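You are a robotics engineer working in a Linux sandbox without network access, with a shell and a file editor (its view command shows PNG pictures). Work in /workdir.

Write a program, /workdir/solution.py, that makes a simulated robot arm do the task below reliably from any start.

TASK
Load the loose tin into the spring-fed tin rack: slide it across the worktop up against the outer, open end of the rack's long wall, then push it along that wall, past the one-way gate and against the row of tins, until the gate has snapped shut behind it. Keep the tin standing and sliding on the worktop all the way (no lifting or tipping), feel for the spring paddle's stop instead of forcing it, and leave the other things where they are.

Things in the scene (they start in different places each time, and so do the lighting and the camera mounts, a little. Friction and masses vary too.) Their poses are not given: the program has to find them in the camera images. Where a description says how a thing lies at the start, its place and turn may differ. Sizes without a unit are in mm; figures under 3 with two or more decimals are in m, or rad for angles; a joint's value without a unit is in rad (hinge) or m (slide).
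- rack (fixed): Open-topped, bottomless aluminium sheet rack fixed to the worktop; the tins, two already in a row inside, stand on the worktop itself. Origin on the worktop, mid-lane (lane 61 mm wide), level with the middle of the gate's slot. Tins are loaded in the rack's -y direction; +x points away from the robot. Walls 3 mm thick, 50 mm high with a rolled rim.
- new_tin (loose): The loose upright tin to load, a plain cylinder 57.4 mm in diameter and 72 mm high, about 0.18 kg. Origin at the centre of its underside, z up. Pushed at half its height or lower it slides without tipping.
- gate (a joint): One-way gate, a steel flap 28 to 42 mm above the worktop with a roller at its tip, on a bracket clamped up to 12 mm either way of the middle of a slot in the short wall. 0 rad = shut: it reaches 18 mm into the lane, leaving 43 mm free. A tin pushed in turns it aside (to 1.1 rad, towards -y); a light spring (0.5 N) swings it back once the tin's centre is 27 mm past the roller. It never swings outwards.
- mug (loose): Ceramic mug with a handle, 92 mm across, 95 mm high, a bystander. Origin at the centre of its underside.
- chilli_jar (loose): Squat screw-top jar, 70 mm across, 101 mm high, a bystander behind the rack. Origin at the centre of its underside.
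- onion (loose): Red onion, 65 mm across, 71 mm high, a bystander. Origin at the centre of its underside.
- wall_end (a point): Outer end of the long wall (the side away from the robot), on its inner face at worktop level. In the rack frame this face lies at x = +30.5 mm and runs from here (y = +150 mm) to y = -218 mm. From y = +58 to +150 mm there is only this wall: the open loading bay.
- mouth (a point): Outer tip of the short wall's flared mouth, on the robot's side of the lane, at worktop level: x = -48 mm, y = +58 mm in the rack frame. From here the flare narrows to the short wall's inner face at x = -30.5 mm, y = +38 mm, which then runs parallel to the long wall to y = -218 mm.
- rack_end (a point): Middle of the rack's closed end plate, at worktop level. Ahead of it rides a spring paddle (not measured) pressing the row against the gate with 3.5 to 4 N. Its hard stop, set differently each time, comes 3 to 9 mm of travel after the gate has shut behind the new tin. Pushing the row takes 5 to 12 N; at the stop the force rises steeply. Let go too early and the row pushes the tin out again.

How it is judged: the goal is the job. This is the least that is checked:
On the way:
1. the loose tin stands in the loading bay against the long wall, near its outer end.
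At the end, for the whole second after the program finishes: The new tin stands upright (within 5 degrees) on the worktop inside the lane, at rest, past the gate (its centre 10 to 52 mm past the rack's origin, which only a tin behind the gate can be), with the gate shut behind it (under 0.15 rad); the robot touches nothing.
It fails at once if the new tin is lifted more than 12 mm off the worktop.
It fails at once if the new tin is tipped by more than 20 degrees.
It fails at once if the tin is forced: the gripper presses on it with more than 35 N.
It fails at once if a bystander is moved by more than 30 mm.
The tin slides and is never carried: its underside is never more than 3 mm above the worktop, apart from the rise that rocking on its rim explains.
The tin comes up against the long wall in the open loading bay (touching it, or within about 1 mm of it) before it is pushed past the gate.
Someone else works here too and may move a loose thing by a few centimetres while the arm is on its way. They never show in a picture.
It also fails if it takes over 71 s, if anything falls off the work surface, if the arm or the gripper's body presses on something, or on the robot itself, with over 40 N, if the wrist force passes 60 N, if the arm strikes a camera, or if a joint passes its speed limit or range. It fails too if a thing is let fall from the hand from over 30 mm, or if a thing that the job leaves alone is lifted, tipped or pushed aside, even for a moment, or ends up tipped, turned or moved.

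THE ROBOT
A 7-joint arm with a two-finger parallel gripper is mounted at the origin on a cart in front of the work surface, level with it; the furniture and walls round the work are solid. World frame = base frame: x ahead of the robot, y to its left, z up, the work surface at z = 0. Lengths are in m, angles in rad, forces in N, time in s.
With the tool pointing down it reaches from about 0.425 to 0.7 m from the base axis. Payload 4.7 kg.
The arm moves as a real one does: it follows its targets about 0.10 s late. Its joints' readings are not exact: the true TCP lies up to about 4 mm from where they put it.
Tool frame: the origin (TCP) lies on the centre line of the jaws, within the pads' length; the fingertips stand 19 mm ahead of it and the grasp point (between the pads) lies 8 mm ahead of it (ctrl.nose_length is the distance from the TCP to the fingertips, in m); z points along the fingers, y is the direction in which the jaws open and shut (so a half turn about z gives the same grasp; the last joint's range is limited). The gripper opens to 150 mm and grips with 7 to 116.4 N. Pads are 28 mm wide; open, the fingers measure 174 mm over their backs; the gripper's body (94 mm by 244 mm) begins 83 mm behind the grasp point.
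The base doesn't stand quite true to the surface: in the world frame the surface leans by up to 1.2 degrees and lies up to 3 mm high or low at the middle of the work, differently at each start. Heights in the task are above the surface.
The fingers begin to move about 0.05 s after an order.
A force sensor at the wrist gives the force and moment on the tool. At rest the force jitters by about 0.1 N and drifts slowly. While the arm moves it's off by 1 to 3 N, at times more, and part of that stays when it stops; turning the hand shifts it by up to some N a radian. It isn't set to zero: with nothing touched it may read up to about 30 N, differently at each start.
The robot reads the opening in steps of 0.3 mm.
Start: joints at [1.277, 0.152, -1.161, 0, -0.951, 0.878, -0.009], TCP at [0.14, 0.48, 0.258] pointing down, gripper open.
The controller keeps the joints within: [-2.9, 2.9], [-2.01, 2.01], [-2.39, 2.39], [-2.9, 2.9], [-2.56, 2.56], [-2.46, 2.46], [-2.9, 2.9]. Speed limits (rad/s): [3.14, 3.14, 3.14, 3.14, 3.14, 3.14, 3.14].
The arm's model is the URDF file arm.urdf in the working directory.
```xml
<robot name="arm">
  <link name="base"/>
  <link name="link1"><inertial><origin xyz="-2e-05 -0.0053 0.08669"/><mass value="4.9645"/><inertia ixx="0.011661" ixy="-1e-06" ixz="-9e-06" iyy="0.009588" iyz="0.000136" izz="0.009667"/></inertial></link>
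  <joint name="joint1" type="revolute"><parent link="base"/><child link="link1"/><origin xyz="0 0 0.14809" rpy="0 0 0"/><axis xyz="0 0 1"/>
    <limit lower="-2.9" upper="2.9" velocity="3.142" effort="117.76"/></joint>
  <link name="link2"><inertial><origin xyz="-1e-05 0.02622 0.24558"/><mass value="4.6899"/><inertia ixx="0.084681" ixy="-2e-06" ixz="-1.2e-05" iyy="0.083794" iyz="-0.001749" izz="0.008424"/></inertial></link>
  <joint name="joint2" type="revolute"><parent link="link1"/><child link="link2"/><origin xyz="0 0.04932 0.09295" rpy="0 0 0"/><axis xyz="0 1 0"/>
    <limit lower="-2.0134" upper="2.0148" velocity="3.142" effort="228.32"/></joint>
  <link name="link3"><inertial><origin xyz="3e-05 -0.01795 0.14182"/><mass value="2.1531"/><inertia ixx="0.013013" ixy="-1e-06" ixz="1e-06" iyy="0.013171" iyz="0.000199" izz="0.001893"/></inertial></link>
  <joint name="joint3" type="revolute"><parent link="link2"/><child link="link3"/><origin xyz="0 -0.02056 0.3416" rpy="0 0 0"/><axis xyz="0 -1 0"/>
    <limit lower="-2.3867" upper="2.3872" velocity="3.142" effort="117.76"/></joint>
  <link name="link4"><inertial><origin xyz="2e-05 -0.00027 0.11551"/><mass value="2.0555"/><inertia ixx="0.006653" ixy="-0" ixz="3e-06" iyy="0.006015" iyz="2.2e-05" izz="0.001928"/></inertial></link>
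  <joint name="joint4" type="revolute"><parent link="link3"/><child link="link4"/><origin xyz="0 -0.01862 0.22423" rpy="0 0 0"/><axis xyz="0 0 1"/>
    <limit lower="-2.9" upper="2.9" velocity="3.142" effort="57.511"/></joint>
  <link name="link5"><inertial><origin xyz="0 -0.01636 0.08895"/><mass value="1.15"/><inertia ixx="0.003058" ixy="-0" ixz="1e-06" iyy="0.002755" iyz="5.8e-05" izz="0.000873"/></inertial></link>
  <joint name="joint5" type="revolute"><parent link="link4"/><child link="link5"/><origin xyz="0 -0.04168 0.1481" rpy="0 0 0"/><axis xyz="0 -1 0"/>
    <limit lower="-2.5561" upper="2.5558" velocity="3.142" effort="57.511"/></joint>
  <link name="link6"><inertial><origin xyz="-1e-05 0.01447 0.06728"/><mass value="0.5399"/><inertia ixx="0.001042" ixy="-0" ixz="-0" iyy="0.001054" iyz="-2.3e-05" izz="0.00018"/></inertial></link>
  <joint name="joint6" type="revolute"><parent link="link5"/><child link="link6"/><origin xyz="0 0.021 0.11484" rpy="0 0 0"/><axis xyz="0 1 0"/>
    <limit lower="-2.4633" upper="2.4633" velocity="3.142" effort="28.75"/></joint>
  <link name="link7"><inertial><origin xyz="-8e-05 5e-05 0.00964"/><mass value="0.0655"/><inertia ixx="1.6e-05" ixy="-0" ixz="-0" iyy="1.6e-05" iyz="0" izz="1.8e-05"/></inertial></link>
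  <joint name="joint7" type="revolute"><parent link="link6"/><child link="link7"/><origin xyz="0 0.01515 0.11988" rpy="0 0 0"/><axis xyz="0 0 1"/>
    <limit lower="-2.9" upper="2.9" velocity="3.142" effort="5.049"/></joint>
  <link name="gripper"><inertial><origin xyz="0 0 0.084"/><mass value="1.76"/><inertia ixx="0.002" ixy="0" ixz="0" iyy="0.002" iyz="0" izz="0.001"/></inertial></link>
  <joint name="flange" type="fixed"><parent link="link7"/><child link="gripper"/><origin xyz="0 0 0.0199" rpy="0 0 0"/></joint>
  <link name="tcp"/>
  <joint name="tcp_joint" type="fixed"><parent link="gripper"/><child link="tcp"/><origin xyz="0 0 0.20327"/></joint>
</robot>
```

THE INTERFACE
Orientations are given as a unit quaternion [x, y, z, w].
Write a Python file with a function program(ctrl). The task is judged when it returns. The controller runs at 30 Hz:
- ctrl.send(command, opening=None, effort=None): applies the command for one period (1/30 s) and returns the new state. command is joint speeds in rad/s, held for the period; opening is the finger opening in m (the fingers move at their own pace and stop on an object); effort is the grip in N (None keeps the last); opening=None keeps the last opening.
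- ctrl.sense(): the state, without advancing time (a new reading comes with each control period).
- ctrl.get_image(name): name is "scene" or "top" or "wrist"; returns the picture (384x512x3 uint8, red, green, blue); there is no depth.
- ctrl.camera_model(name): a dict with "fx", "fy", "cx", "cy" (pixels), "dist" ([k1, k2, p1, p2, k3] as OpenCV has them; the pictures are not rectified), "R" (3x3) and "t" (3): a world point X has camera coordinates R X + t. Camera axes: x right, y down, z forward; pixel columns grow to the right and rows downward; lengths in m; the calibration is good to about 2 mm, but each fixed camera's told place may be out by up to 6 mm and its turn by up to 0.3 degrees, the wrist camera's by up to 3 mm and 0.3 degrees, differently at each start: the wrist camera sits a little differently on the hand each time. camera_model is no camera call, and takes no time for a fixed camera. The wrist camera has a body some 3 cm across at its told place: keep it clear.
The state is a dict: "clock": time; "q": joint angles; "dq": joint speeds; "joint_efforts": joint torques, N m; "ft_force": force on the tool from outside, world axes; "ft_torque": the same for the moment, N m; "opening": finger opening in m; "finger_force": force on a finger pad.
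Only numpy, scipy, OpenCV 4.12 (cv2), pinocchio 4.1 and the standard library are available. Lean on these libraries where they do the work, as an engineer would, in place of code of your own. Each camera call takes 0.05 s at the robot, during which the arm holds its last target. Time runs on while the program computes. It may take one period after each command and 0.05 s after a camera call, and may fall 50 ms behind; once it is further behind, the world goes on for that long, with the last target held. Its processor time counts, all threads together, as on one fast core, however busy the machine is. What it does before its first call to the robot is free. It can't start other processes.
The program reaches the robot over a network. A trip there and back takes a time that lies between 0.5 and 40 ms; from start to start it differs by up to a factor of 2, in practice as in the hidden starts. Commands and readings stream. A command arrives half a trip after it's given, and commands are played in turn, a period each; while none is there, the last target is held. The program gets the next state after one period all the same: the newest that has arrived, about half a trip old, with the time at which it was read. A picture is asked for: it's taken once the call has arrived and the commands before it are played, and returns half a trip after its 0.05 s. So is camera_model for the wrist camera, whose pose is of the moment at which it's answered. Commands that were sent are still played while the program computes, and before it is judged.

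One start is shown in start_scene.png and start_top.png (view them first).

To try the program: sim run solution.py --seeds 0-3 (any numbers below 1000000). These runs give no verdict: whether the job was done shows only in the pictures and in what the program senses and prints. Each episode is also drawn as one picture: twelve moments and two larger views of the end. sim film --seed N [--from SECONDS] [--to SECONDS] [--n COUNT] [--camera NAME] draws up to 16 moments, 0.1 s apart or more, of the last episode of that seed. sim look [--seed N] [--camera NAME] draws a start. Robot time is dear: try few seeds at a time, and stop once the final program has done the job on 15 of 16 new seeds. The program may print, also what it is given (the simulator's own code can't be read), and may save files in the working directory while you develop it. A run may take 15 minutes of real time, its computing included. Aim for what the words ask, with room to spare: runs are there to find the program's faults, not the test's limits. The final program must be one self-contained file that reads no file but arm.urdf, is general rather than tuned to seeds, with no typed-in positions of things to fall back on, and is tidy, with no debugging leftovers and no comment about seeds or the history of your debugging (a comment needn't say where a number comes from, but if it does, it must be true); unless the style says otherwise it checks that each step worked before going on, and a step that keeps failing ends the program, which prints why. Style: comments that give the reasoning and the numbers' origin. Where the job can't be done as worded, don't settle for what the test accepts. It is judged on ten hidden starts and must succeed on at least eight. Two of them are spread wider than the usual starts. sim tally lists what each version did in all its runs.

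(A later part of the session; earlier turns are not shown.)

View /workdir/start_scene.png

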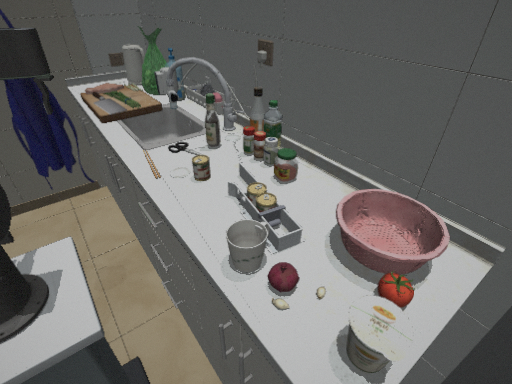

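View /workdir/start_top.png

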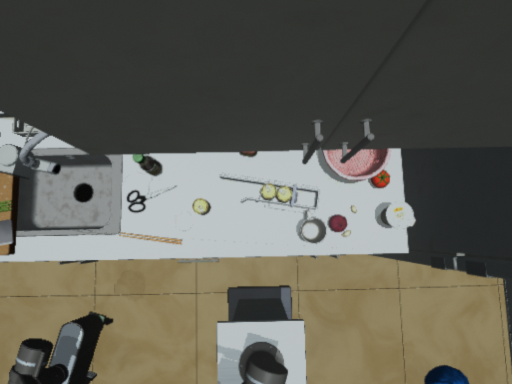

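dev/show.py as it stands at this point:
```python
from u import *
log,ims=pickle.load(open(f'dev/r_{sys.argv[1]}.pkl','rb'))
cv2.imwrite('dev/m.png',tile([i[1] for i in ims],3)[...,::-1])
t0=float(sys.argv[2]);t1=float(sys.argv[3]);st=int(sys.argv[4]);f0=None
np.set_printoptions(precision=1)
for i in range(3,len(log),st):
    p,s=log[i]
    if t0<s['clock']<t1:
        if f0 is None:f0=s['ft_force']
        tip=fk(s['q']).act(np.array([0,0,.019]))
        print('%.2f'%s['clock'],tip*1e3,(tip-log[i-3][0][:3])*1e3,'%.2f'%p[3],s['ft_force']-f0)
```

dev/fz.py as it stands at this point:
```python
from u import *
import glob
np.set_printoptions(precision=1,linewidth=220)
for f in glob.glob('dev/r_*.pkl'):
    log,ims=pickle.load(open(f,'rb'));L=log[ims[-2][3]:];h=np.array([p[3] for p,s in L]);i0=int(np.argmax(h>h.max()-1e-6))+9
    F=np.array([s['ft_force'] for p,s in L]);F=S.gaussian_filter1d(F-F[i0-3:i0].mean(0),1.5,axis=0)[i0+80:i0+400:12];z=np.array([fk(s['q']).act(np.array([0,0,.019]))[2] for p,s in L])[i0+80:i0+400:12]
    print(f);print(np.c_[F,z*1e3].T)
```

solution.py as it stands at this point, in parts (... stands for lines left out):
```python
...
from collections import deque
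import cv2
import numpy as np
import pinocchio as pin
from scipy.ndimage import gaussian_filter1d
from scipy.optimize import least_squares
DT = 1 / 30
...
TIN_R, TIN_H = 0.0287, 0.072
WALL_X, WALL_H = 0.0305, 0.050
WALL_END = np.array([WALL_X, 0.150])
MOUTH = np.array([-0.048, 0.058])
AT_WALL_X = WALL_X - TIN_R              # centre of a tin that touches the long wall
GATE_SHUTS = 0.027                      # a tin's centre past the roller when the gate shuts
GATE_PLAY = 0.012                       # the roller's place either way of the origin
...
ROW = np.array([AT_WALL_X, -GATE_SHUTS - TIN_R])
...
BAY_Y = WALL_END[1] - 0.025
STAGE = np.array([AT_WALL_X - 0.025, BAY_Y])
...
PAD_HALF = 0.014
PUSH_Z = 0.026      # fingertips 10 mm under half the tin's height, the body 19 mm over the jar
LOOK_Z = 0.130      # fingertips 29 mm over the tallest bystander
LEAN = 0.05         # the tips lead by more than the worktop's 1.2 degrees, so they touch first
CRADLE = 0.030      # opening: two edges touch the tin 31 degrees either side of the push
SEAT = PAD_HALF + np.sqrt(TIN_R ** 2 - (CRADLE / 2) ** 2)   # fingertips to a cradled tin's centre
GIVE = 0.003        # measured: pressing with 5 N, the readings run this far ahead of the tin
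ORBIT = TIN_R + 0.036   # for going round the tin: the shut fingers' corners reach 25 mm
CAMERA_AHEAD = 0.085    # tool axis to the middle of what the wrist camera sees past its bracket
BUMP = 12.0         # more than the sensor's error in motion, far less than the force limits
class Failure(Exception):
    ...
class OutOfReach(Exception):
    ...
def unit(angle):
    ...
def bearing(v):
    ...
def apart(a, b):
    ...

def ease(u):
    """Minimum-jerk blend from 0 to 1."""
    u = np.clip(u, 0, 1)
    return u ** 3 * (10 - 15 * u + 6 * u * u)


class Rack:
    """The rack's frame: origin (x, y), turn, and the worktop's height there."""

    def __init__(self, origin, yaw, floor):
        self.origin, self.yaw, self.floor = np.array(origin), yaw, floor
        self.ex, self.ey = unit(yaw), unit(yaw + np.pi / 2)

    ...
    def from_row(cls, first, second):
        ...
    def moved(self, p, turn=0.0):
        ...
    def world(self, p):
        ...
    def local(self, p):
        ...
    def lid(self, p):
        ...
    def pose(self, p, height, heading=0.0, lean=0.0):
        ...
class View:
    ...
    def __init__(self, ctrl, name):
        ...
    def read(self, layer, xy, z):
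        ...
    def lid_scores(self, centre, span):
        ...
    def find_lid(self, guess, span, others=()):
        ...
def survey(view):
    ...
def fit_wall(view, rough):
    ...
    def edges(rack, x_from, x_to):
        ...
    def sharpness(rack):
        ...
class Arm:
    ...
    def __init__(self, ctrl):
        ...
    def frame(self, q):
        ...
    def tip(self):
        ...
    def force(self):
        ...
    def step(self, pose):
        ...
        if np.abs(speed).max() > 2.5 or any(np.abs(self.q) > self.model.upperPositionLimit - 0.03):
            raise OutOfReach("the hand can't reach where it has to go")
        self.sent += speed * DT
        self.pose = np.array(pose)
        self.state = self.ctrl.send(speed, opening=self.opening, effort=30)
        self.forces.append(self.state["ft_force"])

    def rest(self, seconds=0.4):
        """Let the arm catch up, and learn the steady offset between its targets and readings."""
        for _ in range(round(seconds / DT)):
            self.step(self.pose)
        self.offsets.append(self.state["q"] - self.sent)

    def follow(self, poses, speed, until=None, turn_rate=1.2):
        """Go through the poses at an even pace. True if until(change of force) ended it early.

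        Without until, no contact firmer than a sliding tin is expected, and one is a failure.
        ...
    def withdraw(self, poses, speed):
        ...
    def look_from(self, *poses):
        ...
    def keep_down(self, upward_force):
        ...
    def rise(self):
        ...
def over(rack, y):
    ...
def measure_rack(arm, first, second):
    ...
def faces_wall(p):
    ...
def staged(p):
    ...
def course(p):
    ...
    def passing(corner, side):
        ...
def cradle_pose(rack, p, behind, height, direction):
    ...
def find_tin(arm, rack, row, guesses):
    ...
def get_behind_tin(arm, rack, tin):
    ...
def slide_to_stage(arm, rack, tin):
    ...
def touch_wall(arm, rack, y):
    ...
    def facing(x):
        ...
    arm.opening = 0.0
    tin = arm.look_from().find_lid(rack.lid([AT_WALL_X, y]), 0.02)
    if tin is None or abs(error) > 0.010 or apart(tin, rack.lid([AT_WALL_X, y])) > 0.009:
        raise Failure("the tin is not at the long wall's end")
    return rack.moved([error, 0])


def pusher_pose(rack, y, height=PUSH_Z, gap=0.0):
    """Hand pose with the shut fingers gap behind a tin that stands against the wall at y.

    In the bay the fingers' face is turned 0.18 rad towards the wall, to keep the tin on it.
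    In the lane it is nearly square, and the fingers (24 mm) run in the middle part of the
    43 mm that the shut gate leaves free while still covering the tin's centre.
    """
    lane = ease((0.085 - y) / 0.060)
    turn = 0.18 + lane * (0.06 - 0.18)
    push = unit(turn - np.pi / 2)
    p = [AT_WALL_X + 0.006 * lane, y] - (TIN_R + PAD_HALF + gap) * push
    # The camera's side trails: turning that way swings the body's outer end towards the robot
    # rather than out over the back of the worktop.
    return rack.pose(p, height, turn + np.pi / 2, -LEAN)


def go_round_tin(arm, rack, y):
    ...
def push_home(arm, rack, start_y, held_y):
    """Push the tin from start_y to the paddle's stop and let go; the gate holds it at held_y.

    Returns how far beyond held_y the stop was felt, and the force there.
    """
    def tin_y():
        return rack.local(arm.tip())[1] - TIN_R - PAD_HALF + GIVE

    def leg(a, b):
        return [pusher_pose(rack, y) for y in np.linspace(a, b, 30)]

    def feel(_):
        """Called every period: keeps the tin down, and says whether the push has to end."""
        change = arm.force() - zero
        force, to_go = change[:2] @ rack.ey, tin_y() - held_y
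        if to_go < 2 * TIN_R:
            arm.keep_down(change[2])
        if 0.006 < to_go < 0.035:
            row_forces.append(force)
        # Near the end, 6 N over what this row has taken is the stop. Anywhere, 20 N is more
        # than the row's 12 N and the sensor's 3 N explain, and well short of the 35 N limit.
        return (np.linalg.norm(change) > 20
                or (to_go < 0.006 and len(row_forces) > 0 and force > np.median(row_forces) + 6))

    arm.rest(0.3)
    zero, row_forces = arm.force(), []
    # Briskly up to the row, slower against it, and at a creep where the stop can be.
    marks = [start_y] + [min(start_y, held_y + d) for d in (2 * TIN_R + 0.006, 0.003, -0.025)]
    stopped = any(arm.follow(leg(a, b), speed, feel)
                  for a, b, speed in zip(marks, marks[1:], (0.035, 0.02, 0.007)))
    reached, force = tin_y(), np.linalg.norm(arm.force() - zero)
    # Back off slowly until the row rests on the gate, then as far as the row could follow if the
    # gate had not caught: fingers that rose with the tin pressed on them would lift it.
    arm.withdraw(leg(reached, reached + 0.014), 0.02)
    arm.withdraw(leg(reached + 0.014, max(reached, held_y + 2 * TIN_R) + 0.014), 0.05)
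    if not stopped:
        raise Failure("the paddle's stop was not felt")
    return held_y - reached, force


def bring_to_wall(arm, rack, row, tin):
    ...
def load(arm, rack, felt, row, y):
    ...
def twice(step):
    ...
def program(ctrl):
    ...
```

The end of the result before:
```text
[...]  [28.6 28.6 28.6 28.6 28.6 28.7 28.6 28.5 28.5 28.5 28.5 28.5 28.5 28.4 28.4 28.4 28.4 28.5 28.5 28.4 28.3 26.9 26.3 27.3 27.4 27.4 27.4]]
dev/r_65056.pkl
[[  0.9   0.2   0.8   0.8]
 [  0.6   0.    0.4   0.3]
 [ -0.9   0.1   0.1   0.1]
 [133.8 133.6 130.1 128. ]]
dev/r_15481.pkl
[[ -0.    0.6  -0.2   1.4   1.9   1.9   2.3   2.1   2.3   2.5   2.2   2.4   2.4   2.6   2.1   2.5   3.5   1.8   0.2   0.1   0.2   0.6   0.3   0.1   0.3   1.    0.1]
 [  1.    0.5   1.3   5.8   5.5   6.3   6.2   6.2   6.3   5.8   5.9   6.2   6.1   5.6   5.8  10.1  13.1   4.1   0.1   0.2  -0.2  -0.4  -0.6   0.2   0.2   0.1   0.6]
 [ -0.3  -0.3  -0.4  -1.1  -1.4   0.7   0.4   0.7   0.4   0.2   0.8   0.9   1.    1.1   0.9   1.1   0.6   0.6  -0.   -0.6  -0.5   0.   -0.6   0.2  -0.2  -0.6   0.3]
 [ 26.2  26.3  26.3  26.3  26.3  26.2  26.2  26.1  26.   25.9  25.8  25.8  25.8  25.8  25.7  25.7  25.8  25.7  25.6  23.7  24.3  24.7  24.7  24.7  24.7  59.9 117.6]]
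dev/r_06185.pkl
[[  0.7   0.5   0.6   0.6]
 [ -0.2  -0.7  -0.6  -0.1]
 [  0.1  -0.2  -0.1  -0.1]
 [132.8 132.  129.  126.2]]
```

```bash
cd /workdir; python3 dev/show.py 06185 27 38 6; echo; python3 dev/show.py 65056 25 56 7; python3 -c "
from dev.u import *
o=[]
for k in ('06185','65056'):
    I=pickle.load(open(f'dev/r_{k}.pkl','rb'))[1];o+=[cv2.resize(i[1][:190,:400],None,fx=2.3,fy=2.3,interpolation=2) for i in (I[1],I[-3],I[-2],I[-1])]
cv2.imwrite('dev/m2.png',tile(o,2)[...,::-1])"
```

View /workdir/dev/m2.png

```text
27.16 [649.7  96.6  21.9] [-1.3 -0.7  0.2] 1.55 [0. 0. 0.]
27.36 [651.   92.6  21.8] [-0.4 -0.7  0.1] 1.55 [-0.2  0.8 -0.4]
27.56 [651.2  92.6  21.7] [-0.2 -0.6 -0.1] 1.55 [-0.4  0.1  0. ]
27.76 [651.5  91.3  21.7] [ 0.  -0.2 -0.1] 1.55 [0.  0.4 0. ]
27.96 [652.   87.2  21.7] [ 0.6 -0.4 -0.1] 1.54 [ 0.3  0.7 -0.1]
28.16 [653.9  84.9  21.7] [ 2.7  1.3 -0. ] 1.54 [ 0.4  4.6 -1.2]
28.36 [652.9  80.5  21.7] [ 2.1  1.  -0.1] 1.54 [ 1.   5.2 -1. ]
28.56 [652.7  76.6  21.7] [ 2.2  1.  -0.1] 1.54 [ 1.1  5.6 -1.2]
28.76 [652.4  72.7  21.6] [ 2.3  1.1 -0.2] 1.54 [ 0.4  5.6 -1.2]
28.96 [652.2  68.9  21.5] [ 2.5  1.2 -0.2] 1.54 [ 1.4  5.6 -1.1]
29.16 [652.   64.9  21.4] [ 2.6  1.3 -0.3] 1.54 [ 1.3  5.9 -1.2]
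29.36 [651.8  60.9  21.3] [ 2.7  1.3 -0.4] 1.54 [ 0.9  5.4 -0.5]
29.56 [651.3  56.9  21.2] [ 2.6  1.2 -0.5] 1.54 [ 1.6  5.5 -0.2]
29.76 [650.8  52.9  21.2] [ 2.5  1.2 -0.6] 1.54 [ 0.8  5.6 -0.2]
29.96 [650.9  49.1  21.2] [ 2.9  1.4 -0.6] 1.54 [ 2.7  6.1 -0.5]
30.16 [650.5  45.1  21.1] [ 2.9  1.3 -0.7] 1.54 [ 2.2  5.4 -0.5]
30.36 [650.  41.  21.] [ 2.7  1.2 -0.8] 1.54 [1.4 5.8 0.1]
30.56 [649.4  36.9  20.9] [ 2.5  1.1 -0.9] 1.54 [1.9 5.7 0.5]
30.76 [649.1  34.   20.8] [ 2.3  0.9 -0.9] 1.54 [1.4 5.2 0.1]
30.96 [649.   33.9  20.8] [ 2.3  0.9 -0.9] 1.54 [1.2 5.2 0.2]
31.16 [649.   33.4  20.8] [ 2.4  1.1 -0.9] 1.54 [1.2 5.3 0.5]
31.36 [648.9  32.   20.8] [ 2.4  1.  -0.9] 1.54 [1.5 5.2 0.2]
31.56 [648.7  30.5  20.8] [ 2.3  1.  -1. ] 1.54 [0.7 4.9 0.4]
31.76 [648.6  29.2  20.8] [ 2.4  1.  -1. ] 1.54 [1.3 4.8 0.3]
31.96 [648.6  27.8  20.8] [ 2.4  1.  -1. ] 1.54 [1.7 5.1 0.2]
32.16 [648.5  26.4  20.7] [ 2.4  1.  -1. ] 1.54 [1.6 4.9 0.1]
32.36 [648.4  24.9  20.7] [ 2.5  1.  -1. ] 1.54 [1.4 5.1 0.4]
32.56 [648.3  23.8  20.7] [ 2.5  1.2 -1.1] 1.54 [1.4 6.6 0.5]
32.76 [648.4  23.6  20.7] [ 2.7  2.4 -1. ] 1.54 [1.7 9.2 0.2]
32.96 [648.5  23.5  20.7] [ 3.   3.7 -1. ] 1.54 [ 1.9 12.1  0. ]
33.16 [648.6  23.4  20.8] [ 3.1  4.5 -1. ] 1.54 [ 2.  13.3  0.2]
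33.36 [648.6  23.4  20.8] [ 3.   2.8 -1. ] 1.54 [ 2.  13.2 -0.1]
33.56 [648.5  23.6  20.7] [ 2.5 -0.9 -1. ] 1.54 [1.8 7.7 0.1]
33.76 [647.8  24.9  20.6] [ 1.5 -3.6 -1.1] 1.54 [ 1.4  0.6 -0.2]
33.96 [645.9  30.6  20.7] [-0.8 -1.8 -1.1] 1.54 [1.  1.  0.7]
34.16 [644.3  35.4  19. ] [-2.7 -1.1 -2.7] 1.54 [-0.   1.3  0.8]
34.36 [646.1  39.7  19.3] [-1.2 -0.3 -2.5] 1.54 [-0.3  1.8 -0.3]
34.56 [646.6  40.5  19.3] [-0.8 -0.1 -2.4] 1.54 [ 0.1  1.8 -0.7]
34.76 [647.1  41.3  19.4] [-0.3 -0.3 -2.3] 1.54 [ 0.3  0.7 -1.3]
34.96 [648.1  49.1  19.7] [-0.  -0.3 -2.1] 1.54 [ 0.3  2.1 -1.6]
35.16 [649.1  59.2  19.8] [ 0.1 -0.2 -2. ] 1.54 [ 0.4  2.  -1.5]
35.36 [650.   69.1  19.9] [ 0.1 -0.3 -1.8] 1.54 [ 0.1  2.1 -0.6]
35.56 [650.9  78.8  20. ] [ 0.2 -0.5 -1.8] 1.54 [-0.   0.6  0.1]
35.76 [651.2  87.7  19.7] [-0.2 -1.7 -2. ] 1.55 [-0.3 -0.5 -0.7]
35.96 [650.9  97.1  19.7] [ 0.  -1.5 -2. ] 1.57 [ 0.5 -0.4 -0.2]
36.16 [650.5 100.2  19.8] [ 0.  -1.1 -2. ] 1.57 [ 0.2  0.1 -0.4]
36.36 [650.6 100.2  19.9] [ 0.  -1.1 -0.2] 1.57 [ 0.3 -0.1 -0.3]
36.56 [648.3  99.7  24.2] [-2.2 -1.5 -4.9] 1.57 [ 0.1 -0.3 -1.9]
36.76 [650.7 100.2  53.3] [ 0.2 -1.1 -2.1] 1.57 [-0.3 -0.3  0.1]
36.96 [650.8 100.2  83.7] [ 0.2 -1.1 -1.7] 1.57 [-0.  -0.  -0.7]
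37.16 [651.1 100.3 112.5] [ 0.5 -1.  -1.5] 1.57 [ 0.1 -0.8  0.2]
37.36 [651.1 100.4 128.1] [ 0.5 -0.9 -0.6] 1.57 [-0.3  0.1  0.6]
37.56 [650.2 100.8 129.2] [-0.4 -0.4 -0.8] 1.57 [ 0.1 -0.9 -0.4]
37.76 [650.3 101.1 129.9] [-0.1  0.1 -0.1] 1.55 [-0.2 -0.2 -0.2]
37.96 [651.2 100.2 134. ] [3.1 2.3 4.1] 1.48 [1.3 1.  1.2]

25.22 [654.8 108.3  23.6] [ 1.  -0.3  0. ] 1.49 [0. 0. 0.]
25.45 [653.  101.6  23.6] [-0.4 -0.7 -0. ] 1.49 [ 0.4 -0.7  0.5]
25.68 [653.3 101.3  23.6] [-0.  -0.6 -0. ] 1.49 [ 0.1 -0.2  0.2]
25.92 [653.2  99.3  23.6] [ 0.2 -0.3 -0. ] 1.49 [ 0.1 -0.4  0.6]
26.15 [652.7  94.5  23.6] [ 0.3 -0.5 -0. ] 1.49 [ 0.8 -0.4  0.2]
26.38 [652.6  91.4  23.6] [0.8 1.1 0. ] 1.49 [ 1.5  3.9 -0.7]
26.62 [651.9  86.6  23.6] [ 0.8  0.9 -0. ] 1.49 [ 1.9  4.5 -0.3]
26.85 [651.3  81.9  23.6] [ 0.9  0.8 -0. ] 1.49 [ 1.1  4.4 -0.1]
27.08 [651.   77.6  23.6] [ 1.2  1.1 -0. ] 1.49 [2.1 5.1 0.3]
27.32 [650.5  73.   23.5] [ 1.4  1.2 -0.1] 1.49 [2.7 5.5 0.6]
27.55 [649.9  68.4  23.5] [ 1.4  1.2 -0.1] 1.49 [2.3 4.9 1.1]
27.78 [649.1  63.8  23.4] [ 1.3  1.1 -0.2] 1.49 [1.9 5.2 1.5]
28.02 [648.5  59.2  23.4] [ 1.2  1.2 -0.2] 1.49 [1.4 4.7 1.3]
28.25 [648.   54.6  23.4] [ 1.5  1.2 -0.2] 1.49 [2.2 5.3 1.4]
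28.48 [647.4  50.   23.4] [ 1.5  1.2 -0.2] 1.49 [2.3 5.  0.9]
28.72 [646.6  45.3  23.3] [ 1.3  1.2 -0.3] 1.49 [1.8 5.  0.8]
28.95 [646.3  43.1  23.3] [ 1.3  1.  -0.3] 1.49 [1.7 4.7 1. ]
29.18 [646.3  43.   23.3] [ 1.3  1.1 -0.3] 1.49 [1.8 4.8 1.2]
29.42 [646.1  41.6  23.3] [ 1.3  1.1 -0.3] 1.49 [1.9 4.9 1.5]
29.65 [645.9  39.9  23.3] [ 1.3  1.1 -0.3] 1.49 [1.3 4.9 1.2]
29.88 [645.6  38.3  23.3] [ 1.3  1.1 -0.3] 1.49 [1.6 5.  1.8]
30.12 [645.4  36.7  23.3] [ 1.3  1.1 -0.3] 1.49 [1.9 4.7 1.6]
30.35 [645.1  35.1  23.3] [ 1.3  1.1 -0.3] 1.49 [1.9 4.5 1.4]
30.58 [644.9  33.4  23.3] [ 1.3  1.  -0.3] 1.49 [2.2 4.6 1.4]
30.82 [644.7  31.8  23.3] [ 1.3  1.  -0.3] 1.49 [1.8 4.7 2. ]
31.05 [644.5  30.5  23.3] [ 1.4  1.3 -0.3] 1.49 [1.7 6.1 1.5]
31.28 [644.6  30.3  23.3] [ 1.7  2.7 -0.3] 1.49 [2.3 9.4 1.2]
31.52 [644.9  30.1  23.3] [ 2.1  4.2 -0.3] 1.49 [ 2.8 12.4  0.8]
31.75 [644.9  30.1  23.3] [ 2.1  3.7 -0.3] 1.49 [ 2.9 12.5  0.7]
31.98 [644.7  30.2  23.3] [ 1.3 -0.4 -0.3] 1.49 [2.7 8.2 1. ]
32.22 [643.2  31.9  23.2] [-0.8 -3.3 -0.4] 1.49 [1.6 0.3 0.9]
32.45 [641.6  37.8  21.7] [-3.1 -2.1 -1.9] 1.49 [-0.3 -0.3  0.8]
32.68 [644.6  44.3  21.8] [-0.7 -0.2 -1.8] 1.49 [ 0.8  1.6 -0.3]
32.92 [645.4  47.2  21.9] [-0.2  0.1 -1.7] 1.49 [ 0.6  1.7 -0.6]
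33.15 [645.5  47.3  22. ] [-0.2 -0.  -1.6] 1.49 [ 0.1  1.4 -1.4]
33.38 [646.9  54.2  22.2] [ 0.2 -0.2 -1.4] 1.49 [ 0.   2.1 -0.8]
33.62 [648.6  65.9  22.3] [ 0.3 -0.  -1.3] 1.49 [ 0.6  1.8 -0.3]
33.85 [650.2  77.2  22.3] [ 0.3 -0.3 -1.3] 1.49 [ 0.7  1.6 -1.4]
34.08 [651.9  88.2  22.3] [ 0.3 -0.7 -1.3] 1.49 [ 1.1  1.3 -0.5]
34.32 [653.4  98.8  22.5] [ 0.3 -1.7 -1.1] 1.49 [-0.1 -0.4  0.7]
34.55 [654.1 107.9  22.4] [ 0.3 -1.4 -1.2] 1.50 [-0.1 -0.8  0.4]
34.78 [654.2 108.7  22.4] [ 0.3 -1.2  0. ] 1.50 [ 0.5 -0.9  0.5]
35.02 [653.1 108.5  24.2] [-0.8 -1.4 -2.5] 1.50 [ 0.2 -0.3  0.2]
35.25 [653.7 109.2  50.7] [-0.2 -0.7 -2.8] 1.50 [-0.2 -0.2  1.1]
35.48 [654.3 109.3  86.5] [ 0.4 -0.6 -1.9] 1.50 [ 1.3 -0.2 -0.1]
35.72 [654.8 109.5 118.5] [ 0.9 -0.4 -1.5] 1.50 [-1.   0.1  2. ]
35.95 [654.  109.6 129.1] [ 0.2 -0.2 -0.8] 1.50 [ 0.5 -0.6  0.8]
36.18 [653.8 109.8 129.4] [-0.1 -0.1 -0.6] 1.49 [ 0.5 -0.5  0.8]
36.42 [654.2 109.9 132.4] [1.7 1.7 2.5] 1.44 [ 1.3 -0.  -0.2]
36.65 [648.7 101.6 134.3] [3.8 2.4 4.5] 1.28 [ 2.4 -1.8  1. ]
36.88 [634.8  84.1 134.4] [4.3 2.2 4.9] 1.04 [-0.4  0.2 -0.1]
37.12 [618.6  64.2 134.2] [4.6 2.  5.1] 0.79 [ 0.7 -1.7  0.9]
37.35 [602.2  44.2 134. ] [4.8 1.7 5.3] 0.53 [-0.1 -0.2  1.5]
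37.58 [585.8  24.2 133.8] [5.  1.5 5.5] 0.28 [ 1.  -0.4 -0.2]
37.82 [569.6   4.5 133.7] [5.1 1.3 5.7] 0.05 [-1.2 -1.1  0.6]
38.05 [553.  -11.  133.5] [1.4 1.1 5.8] -0.10 [-1.  -0.1 -0. ]
38.28 [548.2 -17.7 132.2] [1.8 0.7 4.5] -0.14 [ 0.5 -0.8  0.4]
38.52 [546.2 -19.1 128.8] [0.4 0.  1.2] -0.14 [ 0.7 -0.1  0.4]
38.75 [546.  -19.3 128.1] [ 0.2 -0.2  0.5] -0.14 [ 0.6 -0.2  0.1]
39.05 [546.  -19.4 127.9] [ 0.2 -0.3  0.3] -0.14 [ 1.  -0.3  0.3]
39.28 [546.  -19.4 127.9] [-0.4 -1.1  0.3] -0.11 [ 0.3 -0.4  0.3]
39.52 [547.3 -15.5 124.9] [-4.4 -3.4 -2.7] 0.02 [ 0.2 -1.3  0.6]
39.75 [560.6  -1.7 125. ] [-4.1 -4.9 -2.6] 0.25 [ 1.8 -0.5 -1.1]
39.98 [577.   19.1 124.9] [-4.  -3.3 -2.7] 0.50 [-0.3 -0.3  0.2]
40.22 [593.6  39.6 124.8] [-4.  -2.3 -2.8] 0.75 [-1.3 -0.6  1.4]
40.45 [610.3  61.  124.6] [-3.9 -0.4 -3. ] 1.01 [ 0.2 -0.7  2.6]
40.68 [628.   80.8 124.5] [-2.7 -0.  -3.1] 1.25 [ 0.5 -0.7  2.6]
40.92 [644.3  98.  124.2] [-0.7  0.4 -3.4] 1.43 [ 0.9 -0.8 -0. ]
41.15 [651.3 106.3 124.3] [-0.9  0.3 -3.3] 1.49 [ 0.5 -0.8  0.2]
41.38 [653.4 107.2 126.6] [ 0.  -0.3 -1. ] 1.49 [ 0.  -1.   0.1]
41.62 [653.6 107.3 127. ] [ 0.2 -0.2 -0.3] 1.49 [ 0.3 -0.9  0.3]
41.85 [656.6 107.8 124.4] [3.2 0.3 4.9] 1.49 [ 0.3 -0.6  1.6]
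42.08 [655.3 107.6 107.2] [1.9 0.1 1.6] 1.49 [-0.3 -0.1  1. ]
42.32 [654.1 107.3  92. ] [ 0.7 -0.2  0.4] 1.49 [ 0.3 -1.1 -0.1]
42.55 [653.7 107.3  77.8] [ 0.3 -0.2  0.2] 1.49 [ 0.1 -1.2  0.9]
42.78 [653.6 107.3  63.7] [ 0.2 -0.2  0.1] 1.49 [ 0.3 -1.6  0.9]
43.02 [653.6 107.3  49.6] [ 0.2 -0.2  0.1] 1.49 [ 0.6 -0.3  1. ]
43.25 [653.6 107.2  35.7] [ 0.2 -0.3  0.1] 1.49 [ 0.6 -0.6  0.9]
43.48 [653.3 106.9  24.6] [-0.1 -0.6 -0. ] 1.49 [ 0.4 -0.7 -0.5]
43.72 [653.8 107.   23.7] [ 0.4 -0.4  0.1] 1.49 [ 0.2 -0.9  0.4]
43.95 [653.7 107.   23.7] [ 0.4 -0.5  0.1] 1.49 [ 0.4 -0.7  0.4]
44.18 [653.5 107.   23. ] [ 0.2  0.8 -0.6] 1.49 [ 0.7 -0.8  0.4]
44.42 [651.2  99.6  19.4] [-1.5  1.1 -4.2] 1.49 [ 0.4 -1.4  0.1]
44.65 [652.3  95.2  22. ] [-0.2 -0.4 -1.6] 1.49 [ 1.  -0.7  0.9]
44.88 [652.2  94.8  23.2] [-0.1 -0.1 -0.4] 1.49 [ 0.8 -0.5  0.5]
45.12 [652.3  91.7  23.5] [ 0.6  1.1 -0.1] 1.49 [ 1.   4.4 -0.6]
45.35 [651.7  87.   23.4] [ 0.6  1.1 -0.2] 1.49 [1.1 4.6 0.5]
45.58 [651.2  82.3  23.4] [ 0.7  0.9 -0.2] 1.49 [1.8 4.4 0.4]
45.82 [650.9  77.9  23.4] [ 1.1  1.2 -0.2] 1.49 [1.7 5.3 0.2]
46.05 [650.5  73.4  23.4] [ 1.3  1.3 -0.2] 1.49 [2.  5.  0.3]
46.28 [650.   68.8  23.3] [ 1.4  1.3 -0.3] 1.49 [2.4 4.8 0.6]
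46.52 [649.2  64.1  23.3] [ 1.3  1.3 -0.3] 1.49 [2.1 5.3 1.1]
46.75 [648.5  59.5  23.3] [ 1.2  1.3 -0.3] 1.49 [2.1 4.5 1.2]
46.98 [648.2  55.   23.2] [ 1.6  1.4 -0.4] 1.49 [3.  5.4 0.6]
47.22 [647.4  50.3  23.2] [ 1.5  1.4 -0.4] 1.49 [2.3 5.2 0.9]
47.45 [646.6  45.7  23.1] [ 1.3  1.3 -0.5] 1.49 [1.7 4.9 1.6]
47.68 [646.2  43.2  23.1] [ 1.2  1.1 -0.5] 1.49 [1.5 4.7 1.7]
47.92 [646.2  43.2  23.1] [ 1.2  1.2 -0.5] 1.49 [1.8 4.7 1.6]
48.15 [646.   41.7  23.1] [ 1.2  1.2 -0.5] 1.49 [1.4 4.2 1.2]
48.38 [645.7  40.1  23.1] [ 1.2  1.2 -0.5] 1.49 [1.6 5.  1.5]
48.62 [645.5  38.4  23.1] [ 1.2  1.2 -0.5] 1.49 [1.9 4.8 1.5]
48.85 [645.2  36.8  23.1] [ 1.2  1.2 -0.5] 1.49 [1.8 4.6 1.5]
49.08 [645.   35.2  23.1] [ 1.2  1.2 -0.5] 1.49 [2.  4.6 2. ]
49.32 [644.8  33.6  23.1] [ 1.1  1.2 -0.5] 1.49 [1.6 4.3 1.5]
49.55 [644.6  31.9  23.1] [ 1.1  1.2 -0.5] 1.49 [1.8 4.3 1.8]
49.78 [644.4  30.4  23.1] [ 1.2  1.3 -0.5] 1.49 [1.9 5.7 1.3]
50.02 [644.5  30.2  23.1] [ 1.6  2.7 -0.5] 1.49 [2.5 9.  1.2]
50.25 [644.7  30.1  23.2] [ 2.   4.1 -0.4] 1.49 [ 2.8 12.2  0.5]
50.48 [644.8  30.   23.2] [ 2.1  4.3 -0.4] 1.49 [ 2.9 12.6  0.7]
50.72 [644.7  30.1  23.2] [ 1.4  0.4 -0.4] 1.49 [3.  9.7 0.7]
50.95 [643.7  31.2  23.1] [-0.2 -3.2 -0.5] 1.49 [1.5 0.7 0.3]
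51.18 [641.8  37.1  22.1] [-2.7 -1.9 -1.5] 1.49 [0.5 1.1 1.1]
51.42 [644.2  43.2  21.6] [-1.  -0.4 -2. ] 1.49 [1.  0.8 0.3]
51.65 [645.3  47.1  21.7] [-0.3  0.2 -1.9] 1.49 [ 0.8  1.5 -0.4]
51.88 [645.4  47.2  21.8] [-0.3  0.1 -1.8] 1.49 [ 0.4  1.8 -1.1]
52.12 [646.7  52.1  22.1] [ 0.2 -0.6 -1.5] 1.49 [ 0.6  0.8 -0.9]
52.35 [648.3  63.7  22.1] [ 0.3 -0.4 -1.5] 1.49 [ 0.7  1.8 -0.3]
52.58 [649.9  75.1  22.2] [ 0.3 -0.6 -1.4] 1.49 [ 0.8  2.4 -0.7]
52.82 [651.6  86.5  22.2] [ 0.3 -0.8 -1.4] 1.49 [ 1.2  2.  -1. ]
53.05 [653.   97.1  22.3] [ 0.1 -1.7 -1.3] 1.49 [ 0.  -1.2  0.1]
53.28 [654.  107.4  22.2] [ 0.2 -1.3 -1.4] 1.50 [ 0.7 -0.3  0.6]
53.52 [654.1 108.8  22.2] [ 0.2 -1.1 -1.4] 1.50 [ 0.3 -0.5  0.6]
53.75 [653.2 109.2  23.2] [-0.6 -0.7 -1.6] 1.50 [0.3 0.1 0. ]
53.98 [652.8 109.3  44.7] [-1.1 -0.6 -3.8] 1.50 [ 0.7 -0.5  0.2]
54.22 [654.1 109.6  81.3] [ 0.3 -0.2 -2. ] 1.50 [ 2.1  0.  -0.6]
54.45 [654.5 109.8 114.6] [ 0.7 -0.1 -1.7] 1.50 [-0.4 -2.4  0.6]
54.68 [654.2 109.8 128.8] [ 0.3 -0.1 -0.8] 1.50 [ 0.6 -0.9  0.8]
54.92 [653.7 109.7 129.3] [-0.2 -0.1 -0.7] 1.50 [ 0.5 -0.4  0.5]
55.15 [654.  110.1 131.5] [1.1 1.4 1.5] 1.46 [-0.  -1.5 -0.2]
55.38 [650.2 103.5 134.4] [3.7 2.4 4.5] 1.31 [ 1.4  0.4 -0.1]
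55.62 [636.9  87.  134.3] [4.2 2.4 4.8] 1.07 [ 0.3 -0.8  1.5]
55.85 [620.8  67.1 134.2] [4.5 2.1 5. ] 0.82 [-0.7 -0.8 -1.4]
```

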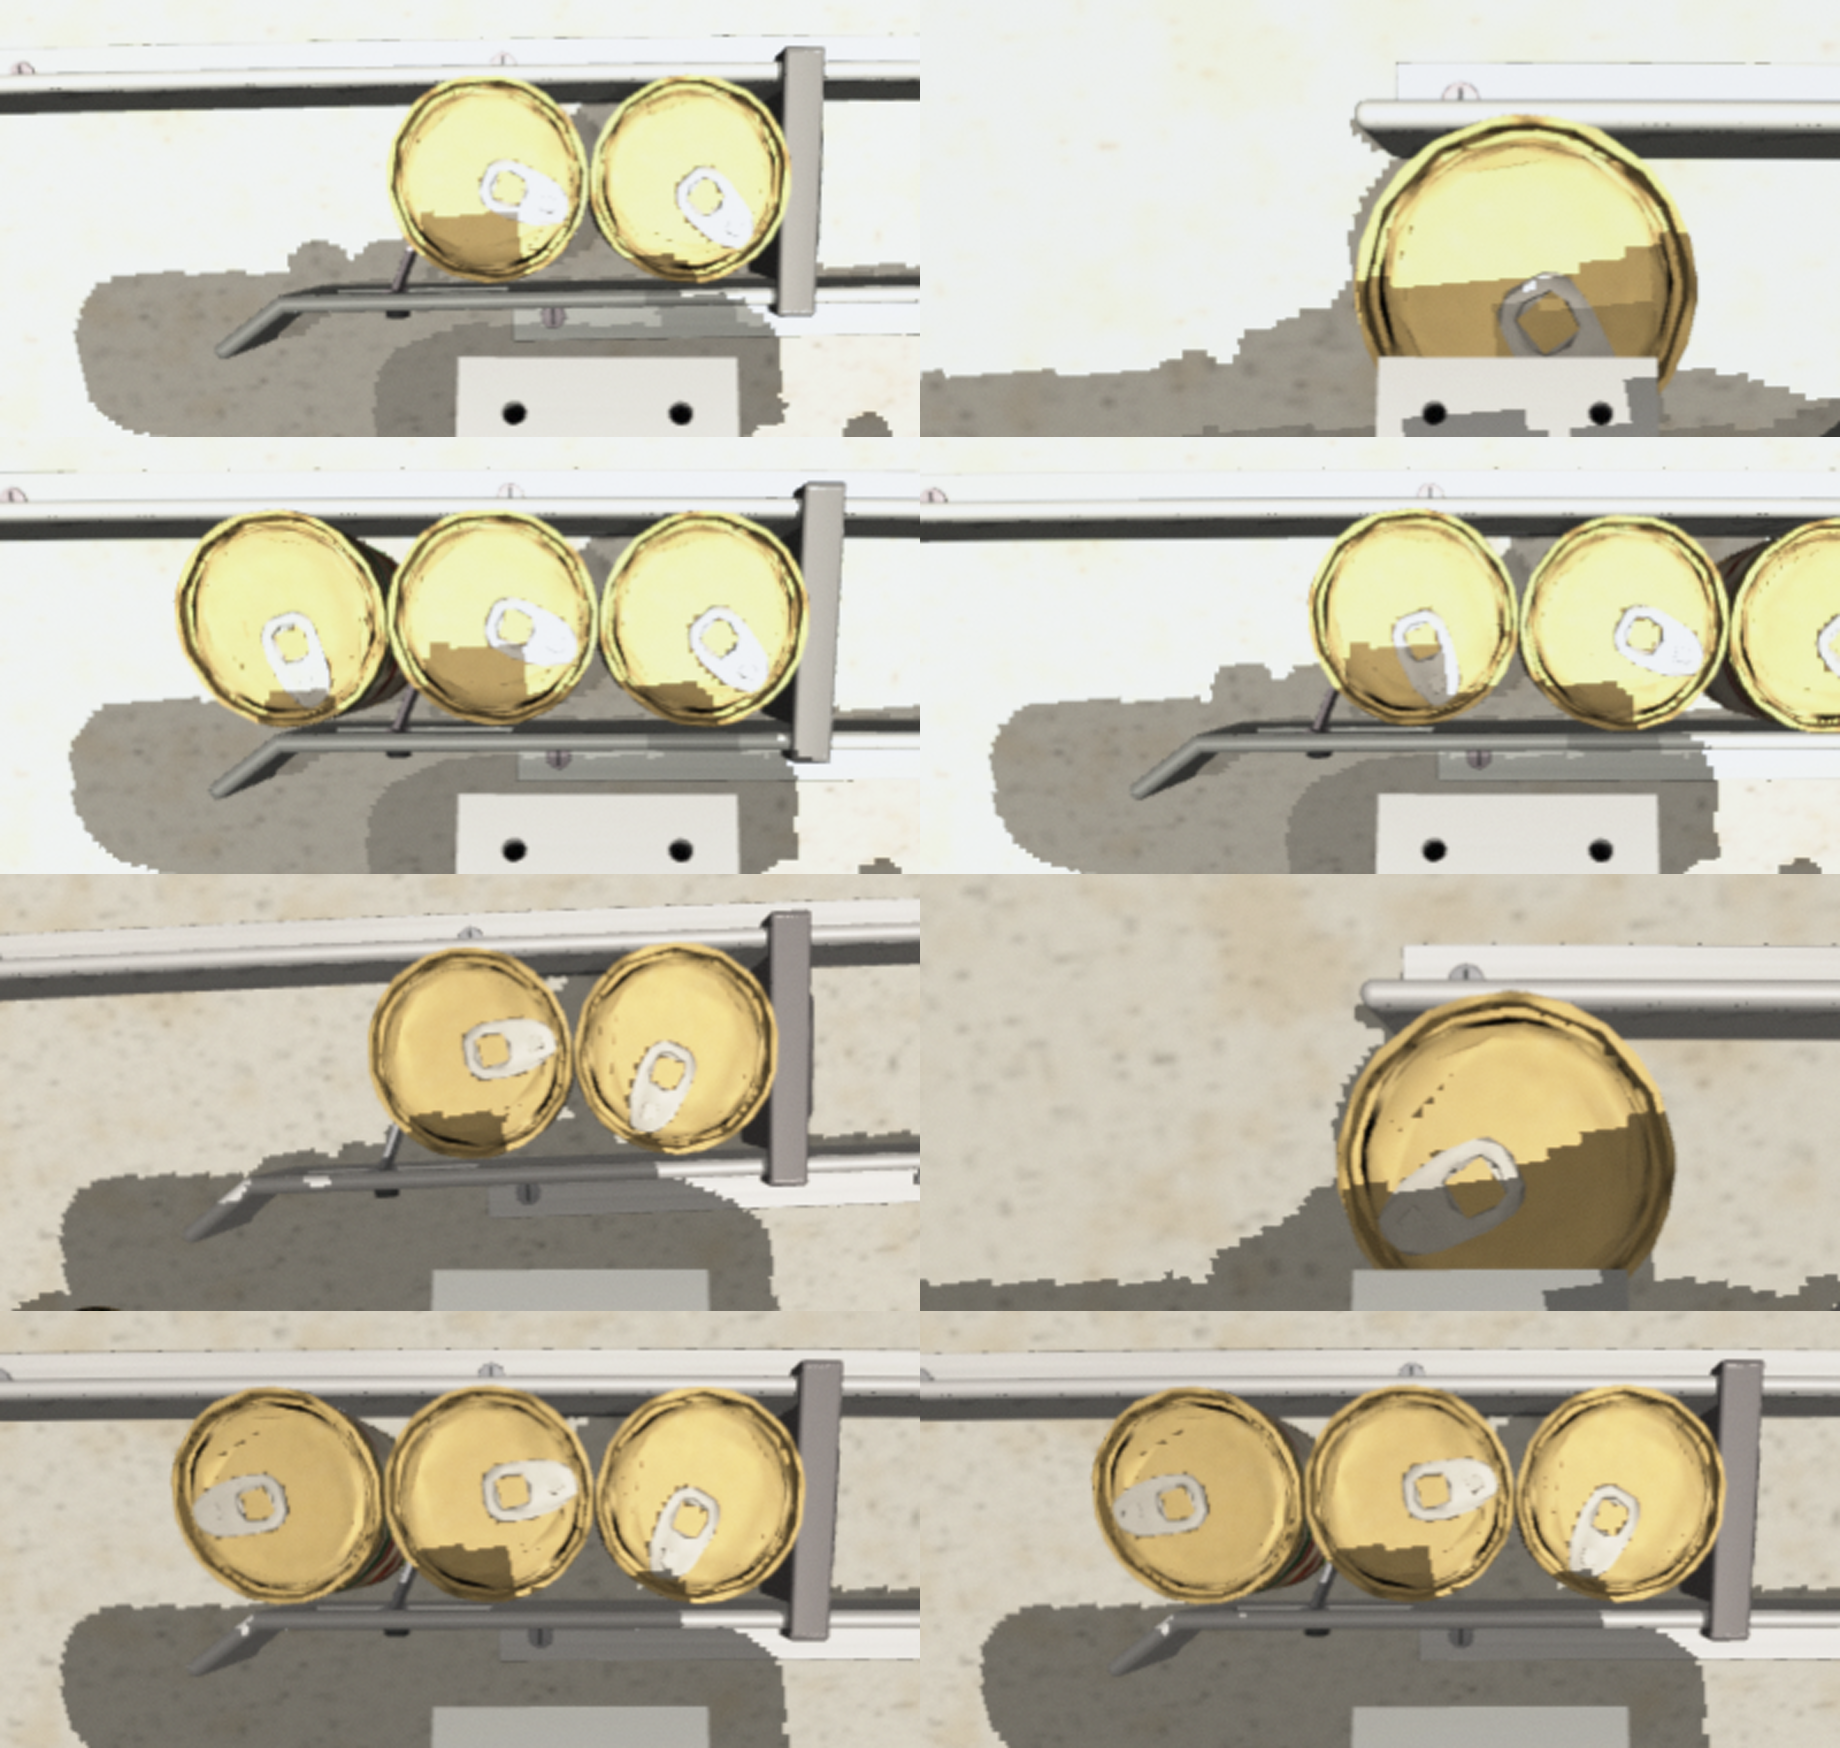

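```bash
cd /workdir; python3 - <<'E'
s=open('solution.py').read()
def rep(a,b):
    global s
    assert s.count(a)==1,(a,s.count(a)); s=s.replace(a,b)
def cut(a,b,new):
    global s
    i=s.index(a);j=s.index(b,i) if b else len(s)
    s=s[:i]+new+s[j:]
cut("def pusher_pose","    # The camera's side trails",'''def pusher_pose(rack, y, height=PUSH_Z, gap=0.0, aside=0.0):
    """Hand pose with the shut fingers gap behind a tin that stands against the wall at y.

    Their face is turned a little towards the wall, to keep the tin on it. aside shifts them
    towards the wall from where the middle of that face (24 mm wide) meets the tin.
    """
    turn = 0.2
    p = [AT_WALL_X + aside, y] - (TIN_R + PAD_HALF + gap) * unit(turn - np.pi / 2)
''')
rep('''        return [pusher_pose(rack, y) for y in np.linspace(a, b, 30)]
''','''        # Over the row's travel the fingers edge 10 mm towards the long wall. That rolls the tin
        # onto the wall, and leaves their corner 6 mm clear of where the gate's roller will be.
        return [pusher_pose(rack, y, aside=np.interp(y - held_y, [-0.006, 2 * TIN_R], [0.010, 0]))
                for y in np.linspace(a, b, 30)]
''')
cut("    # Back off slowly until","    if not stopped:",'''    # Each mm that the tin stands off the long wall costs the gate about 1 mm of travel, and there
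    # may be only 3 mm to spare. So, still pressing, the fingers wipe it towards that wall.
    wiped = arm.pose + np.r_[0.005 * rack.ex, 0, 0, 0]
    arm.follow([wiped], 0.008, lambda _: np.linalg.norm(arm.force() - zero) > 20)
    arm.rest(0.3)
    # Back off slowly until the row rests on the gate, then as far as the row could follow if the
    # gate had not caught: fingers that rose with the tin pressed on them would lift it.
    for distance, speed in ((0.018, 0.02), (max(0, held_y + 2 * TIN_R - reached), 0.05)):
        arm.withdraw([arm.pose + np.r_[distance * rack.ey, 0, 0, 0]], speed)
''')
rep("    wiped = arm.pose + np.r_[0.005 * rack.ex, 0, 0, 0]","    wiped = arm.pose + np.r_[0.005 * unit(arm.pose[3] - np.pi / 2), 0, 0, 0]")
rep('''    arm.rest(0.3)
    # Back''','''    arm.hold(0.3)
    # Back''')
rep('''    def rest(self, seconds=0.4):
        """Let the arm catch up, and learn the steady offset between its targets and readings."""
        for _ in range(round(seconds / DT)):
            self.step(self.pose)
''','''    def hold(self, seconds):
        for _ in range(round(seconds / DT)):
            self.step(self.pose)

    def rest(self, seconds=0.4):
        """Let the arm catch up, and learn the steady offset between its targets and readings."""
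        self.hold(seconds)
''')
cut("def ease","class Rack","")
open('solution.py','w').write(s)
r=open('dev/rec.py').read()
open('dev/rec3.py','w').write(r+'''
_p=ns['push_home']
def ph(arm,rack,a,b):
    o=_p(arm,rack,a,b);arm.rest();p=arm.pose.copy();x0=rack.local(p)[0]
    hit=arm.follow([p+np.r_[.016*rack.ex,0,0,0]],.005,lambda f:-f[:2]@rack.ex>3)
    print('finger',x0,hit,rack.local(arm.tip()));arm.withdraw([p],.03);return o
ns['push_home']=ph
''')
E
rm dev/r_*; sim run dev/rec3.py --seeds 5,10,11;python3 dev/fz.py; python3 dev/show.py 65056 29 35 5
```

```text
seed 5: ran (46.52 s, 0.17 s of it while the program computed)
  peaks (forces smoothed over 0.04 s; joint_speed as a share of its limit): {'wrist_N': 14.96, 'joint_speed': 0.31}
  printed:
    finger 0.008217152464257166 True [0.01821508 0.08356662]
    Done: the gate holds the tin 28 mm past the rack's origin; the stop was felt 3 mm further in, at 13 N.
    dump 06185
seed 10: ran (45.06 s, 0.17 s of it while the program computed)
  peaks (forces smoothed over 0.04 s; joint_speed as a share of its limit): {'wrist_N': 13.89, 'joint_speed': 0.31}
  printed:
    finger 0.008217152464257286 True [0.01814092 0.07615625]
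    Done: the gate holds the tin 34 mm past the rack's origin; the stop was felt 6 mm further in, at 13 N.
    dump 65056
seed 11: ran (52.45 s, 0.17 s of it while the program computed)
  peaks (forces smoothed over 0.04 s; joint_speed as a share of its limit): {'wrist_N': 16.42, 'joint_speed': 0.38}
  printed:
    finger 0.008217152464257058 True [0.01791484 0.08351672]
    Done: the gate holds the tin 26 mm past the rack's origin; the stop was felt 9 mm further in, at 14 N.
    dump 86495
seed 5 drawn, picture: /workdir/pics/film_24_5.png
seed 10 drawn, picture: /workdir/pics/film_24_10.png
seed 11 drawn, picture: /workdir/pics/film_24_11.png
3 run
dev/r_86495.pkl
[[ 0.2  0.1  0.5 -0.1 -0.3 -0.9 -1.3 -1.8 -1.5 -0.  -0.6 -0.7 -0.9 -1.2 -1.8 -2.  -1.8 -2.2 -2.3 -2.4 -3.1 -3.7 -3.8 -0.4 -0.2  0.1  0.4]
 [ 0.6  0.5  0.6  0.5  5.4  6.5  6.7  7.   7.1  6.8  6.7  7.   6.7  7.1  7.2  7.9  7.9  8.  14.  14.7 14.8 15.6 15.4  1.2  0.7 -0.3 -0.4]
 [ 0.4  0.9  1.   0.8 -0.1  0.9  1.1  1.5  1.6  1.   1.3  1.4  1.6  1.8  2.1  2.4  2.4  2.6  2.   2.1  3.4  3.5  3.5  0.5  0.1  0.  -0.1]
 [19.8 19.8 19.8 19.7 19.7 19.7 19.7 19.7 19.8 19.8 19.8 19.8 19.8 19.9 19.9 19.9 19.9 19.9 20.  20.  19.9 19.9 19.9 19.3 19.2 19.4 19.4]]
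dev/r_65056.pkl
[[ 0.6  0.   0.1  0.3 -0.4 -0.4 -1.  -1.1 -1.  -0.9 -1.  -0.2  0.2  0.1  0.  -0.6 -0.5 -0.5 -0.5 -1.1 -1.3 -1.5 -0.3  0.3 -0.1  0.3 -0.2]
 [ 0.6  0.7  0.3  0.7  1.6  6.1  6.4  7.1  6.9  6.8  6.6  5.3  6.3  6.1  6.5  7.1  7.8 13.6 14.3 14.  14.1 13.9  1.8  0.2 -0.3  0.4 -0.4]
 [ 0.1 -0.6  0.  -0.2 -0.2  0.1  0.7  0.9  0.4  0.8  0.3  0.4  1.4  0.6  1.   1.4  1.3  1.   0.9  1.6  1.7  1.5  0.6 -0.1  0.4 -0.2  0. ]
 [23.6 23.6 23.6 23.5 23.5 23.5 23.4 23.3 23.3 23.2 23.1 23.1 23.1 23.1 23.  23.  23.  23.1 23.1 23.  23.  23.  22.8 22.4 22.5 22.6 22.5]]
dev/r_06185.pkl
[[-0.1  0.4  0.1  0.4 -0.6 -1.7 -1.1 -0.9 -1.  -1.3 -0.  -0.6 -0.3 -0.5 -0.4 -0.7 -0.8 -0.5 -1.  -1.1 -0.7 -0.1  0.2  0.3  0.2 -0.3  0.1]
 [ 0.7  0.6  0.8  1.3  6.3  6.6  6.8  6.9  6.7  7.1  6.2  6.2  5.4  6.7  7.  11.1 14.9 14.9 14.8 14.9 10.2  0.9  0.3  0.2  0.3  0.   0.5]
 [-0.7 -0.4 -0.4 -0.6 -0.6 -0.1 -0.4  0.2  0.3  0.5 -0.2 -0.3 -0.4 -0.2  0.8  2.   1.9  1.8  2.2  2.3  2.1 -0.4 -0.1 -0.2  0.2 -0.2 -0.3]
 [21.7 21.7 21.7 21.7 21.6 21.5 21.3 21.2 21.  20.9 20.8 20.8 20.8 20.8 20.7 20.6 20.7 20.7 20.6 20.6 20.6 19.8 19.6 19.7 19.7 19.7 19.7]]
29.09 [641.7  43.1  23.1] [ 0.2  1.3 -0.5] 1.63 [0. 0. 0.]
29.26 [641.8  43.   23.1] [ 0.2  1.3 -0.5] 1.63 [-0.2  0.5  0.3]
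29.43 [642.2  42.3  23.1] [ 0.6  1.7 -0.5] 1.63 [0.5 1.3 1.1]
29.59 [642.7  41.2  23.1] [ 1.1  1.8 -0.5] 1.63 [0.3 0.9 0.9]
29.76 [642.7  40.   23.1] [ 1.1  1.7 -0.5] 1.63 [0.  0.7 0.1]
29.93 [642.6  38.8  23.1] [ 0.9  1.7 -0.5] 1.63 [0.3 0.8 0.2]
30.09 [642.4  37.7  23.1] [ 0.8  1.8 -0.5] 1.63 [-0.2  1.2  0.3]
30.26 [642.3  36.7  23. ] [ 0.6  1.9 -0.6] 1.63 [0.1 1.4 0.3]
30.43 [642.2  35.6  23. ] [ 0.4  2.  -0.6] 1.63 [-0.6  1.7  0.8]
30.59 [642.   34.4  23. ] [ 0.3  2.  -0.6] 1.63 [-0.6  1.7  1. ]
30.76 [641.8  33.3  23. ] [ 0.3  2.  -0.6] 1.63 [-0.2  1.8  1.2]
30.93 [641.7  32.1  23. ] [ 0.3  1.9 -0.6] 1.63 [-0.5  2.1  1. ]
31.09 [641.5  31.   23. ] [ 0.3  2.1 -0.6] 1.63 [-0.4  2.   0.9]
31.26 [641.5  30.9  23. ] [ 0.5  3.1 -0.6] 1.63 [-0.3  5.1  0.8]
31.43 [641.5  30.8  23. ] [ 0.6  4.1 -0.6] 1.63 [-0.2  7.6  0.7]
31.59 [641.5  30.7  23.1] [ 0.7  5.  -0.5] 1.63 [-0.4  9.1  0.6]
31.76 [641.5  30.7  23.1] [ 0.4  5.  -0.5] 1.63 [-0.3  9.3  0.7]
31.93 [641.5  30.7  23.1] [-0.9  4.9 -0.5] 1.63 [-0.3  9.1  0.6]
32.09 [641.4  30.7  23.1] [-2.3  4.8 -0.5] 1.63 [ 1.   8.9 -0.2]
32.26 [641.4  30.7  23. ] [-3.6  4.7 -0.6] 1.63 [-0.8  8.8  0.9]
32.42 [641.4  30.7  23. ] [-4.4  4.7 -0.6] 1.63 [-1.2  8.8  1.2]
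32.59 [641.4  30.7  23. ] [-4.4  4.6 -0.6] 1.63 [-1.   9.   1.1]
32.76 [641.4  30.7  23. ] [-4.4  4.6 -0.6] 1.63 [-1.2  9.   1.2]
32.92 [641.4  30.7  23. ] [-4.4  4.6 -0.6] 1.63 [-1.2  9.   1.3]
33.09 [641.4  30.7  23. ] [-4.6  2.9 -0.6] 1.63 [-1.3  8.9  0.9]
33.26 [641.5  30.8  23. ] [-5.  -0.2 -0.6] 1.63 [-1.1  4.5  1.1]
33.42 [641.6  31.3  22.9] [-5.3 -3.1 -0.7] 1.63 [-0.5 -3.1  0.3]
33.59 [643.2  34.9  22.7] [-4.2 -2.7 -0.9] 1.63 [-0.4 -3.3  0.2]
33.76 [646.4  38.7  22.4] [-1.4 -2.2 -1.2] 1.63 [ 0.5 -4.9 -0.1]
33.92 [647.6  42.3  22.4] [-0.6 -1.2 -1.2] 1.63 [ 0.6 -4.8 -0.5]
34.09 [648.1  43.1  22.5] [-0.2 -0.8 -1.1] 1.63 [ 0.1 -5.1 -0.3]
34.26 [648.5  43.7  22.5] [ 0.1 -0.7 -1.1] 1.63 [ 0.1 -5.3  0. ]
34.42 [649.2  48.3  22.5] [ 0.2 -1.3 -1.1] 1.63 [ 0.2 -5.4 -0.4]
34.59 [650.4  57.1  22.5] [ 0.2 -0.6 -1.1] 1.63 [-0.5 -5.  -0. ]
34.76 [651.5  65.4  22.5] [ 0.2 -0.5 -1.1] 1.63 [ 0.5 -4.8 -0.4]
34.92 [652.7  73.5  22.5] [ 0.2 -0.7 -1.1] 1.63 [-0.3 -4.8 -0. ]
```

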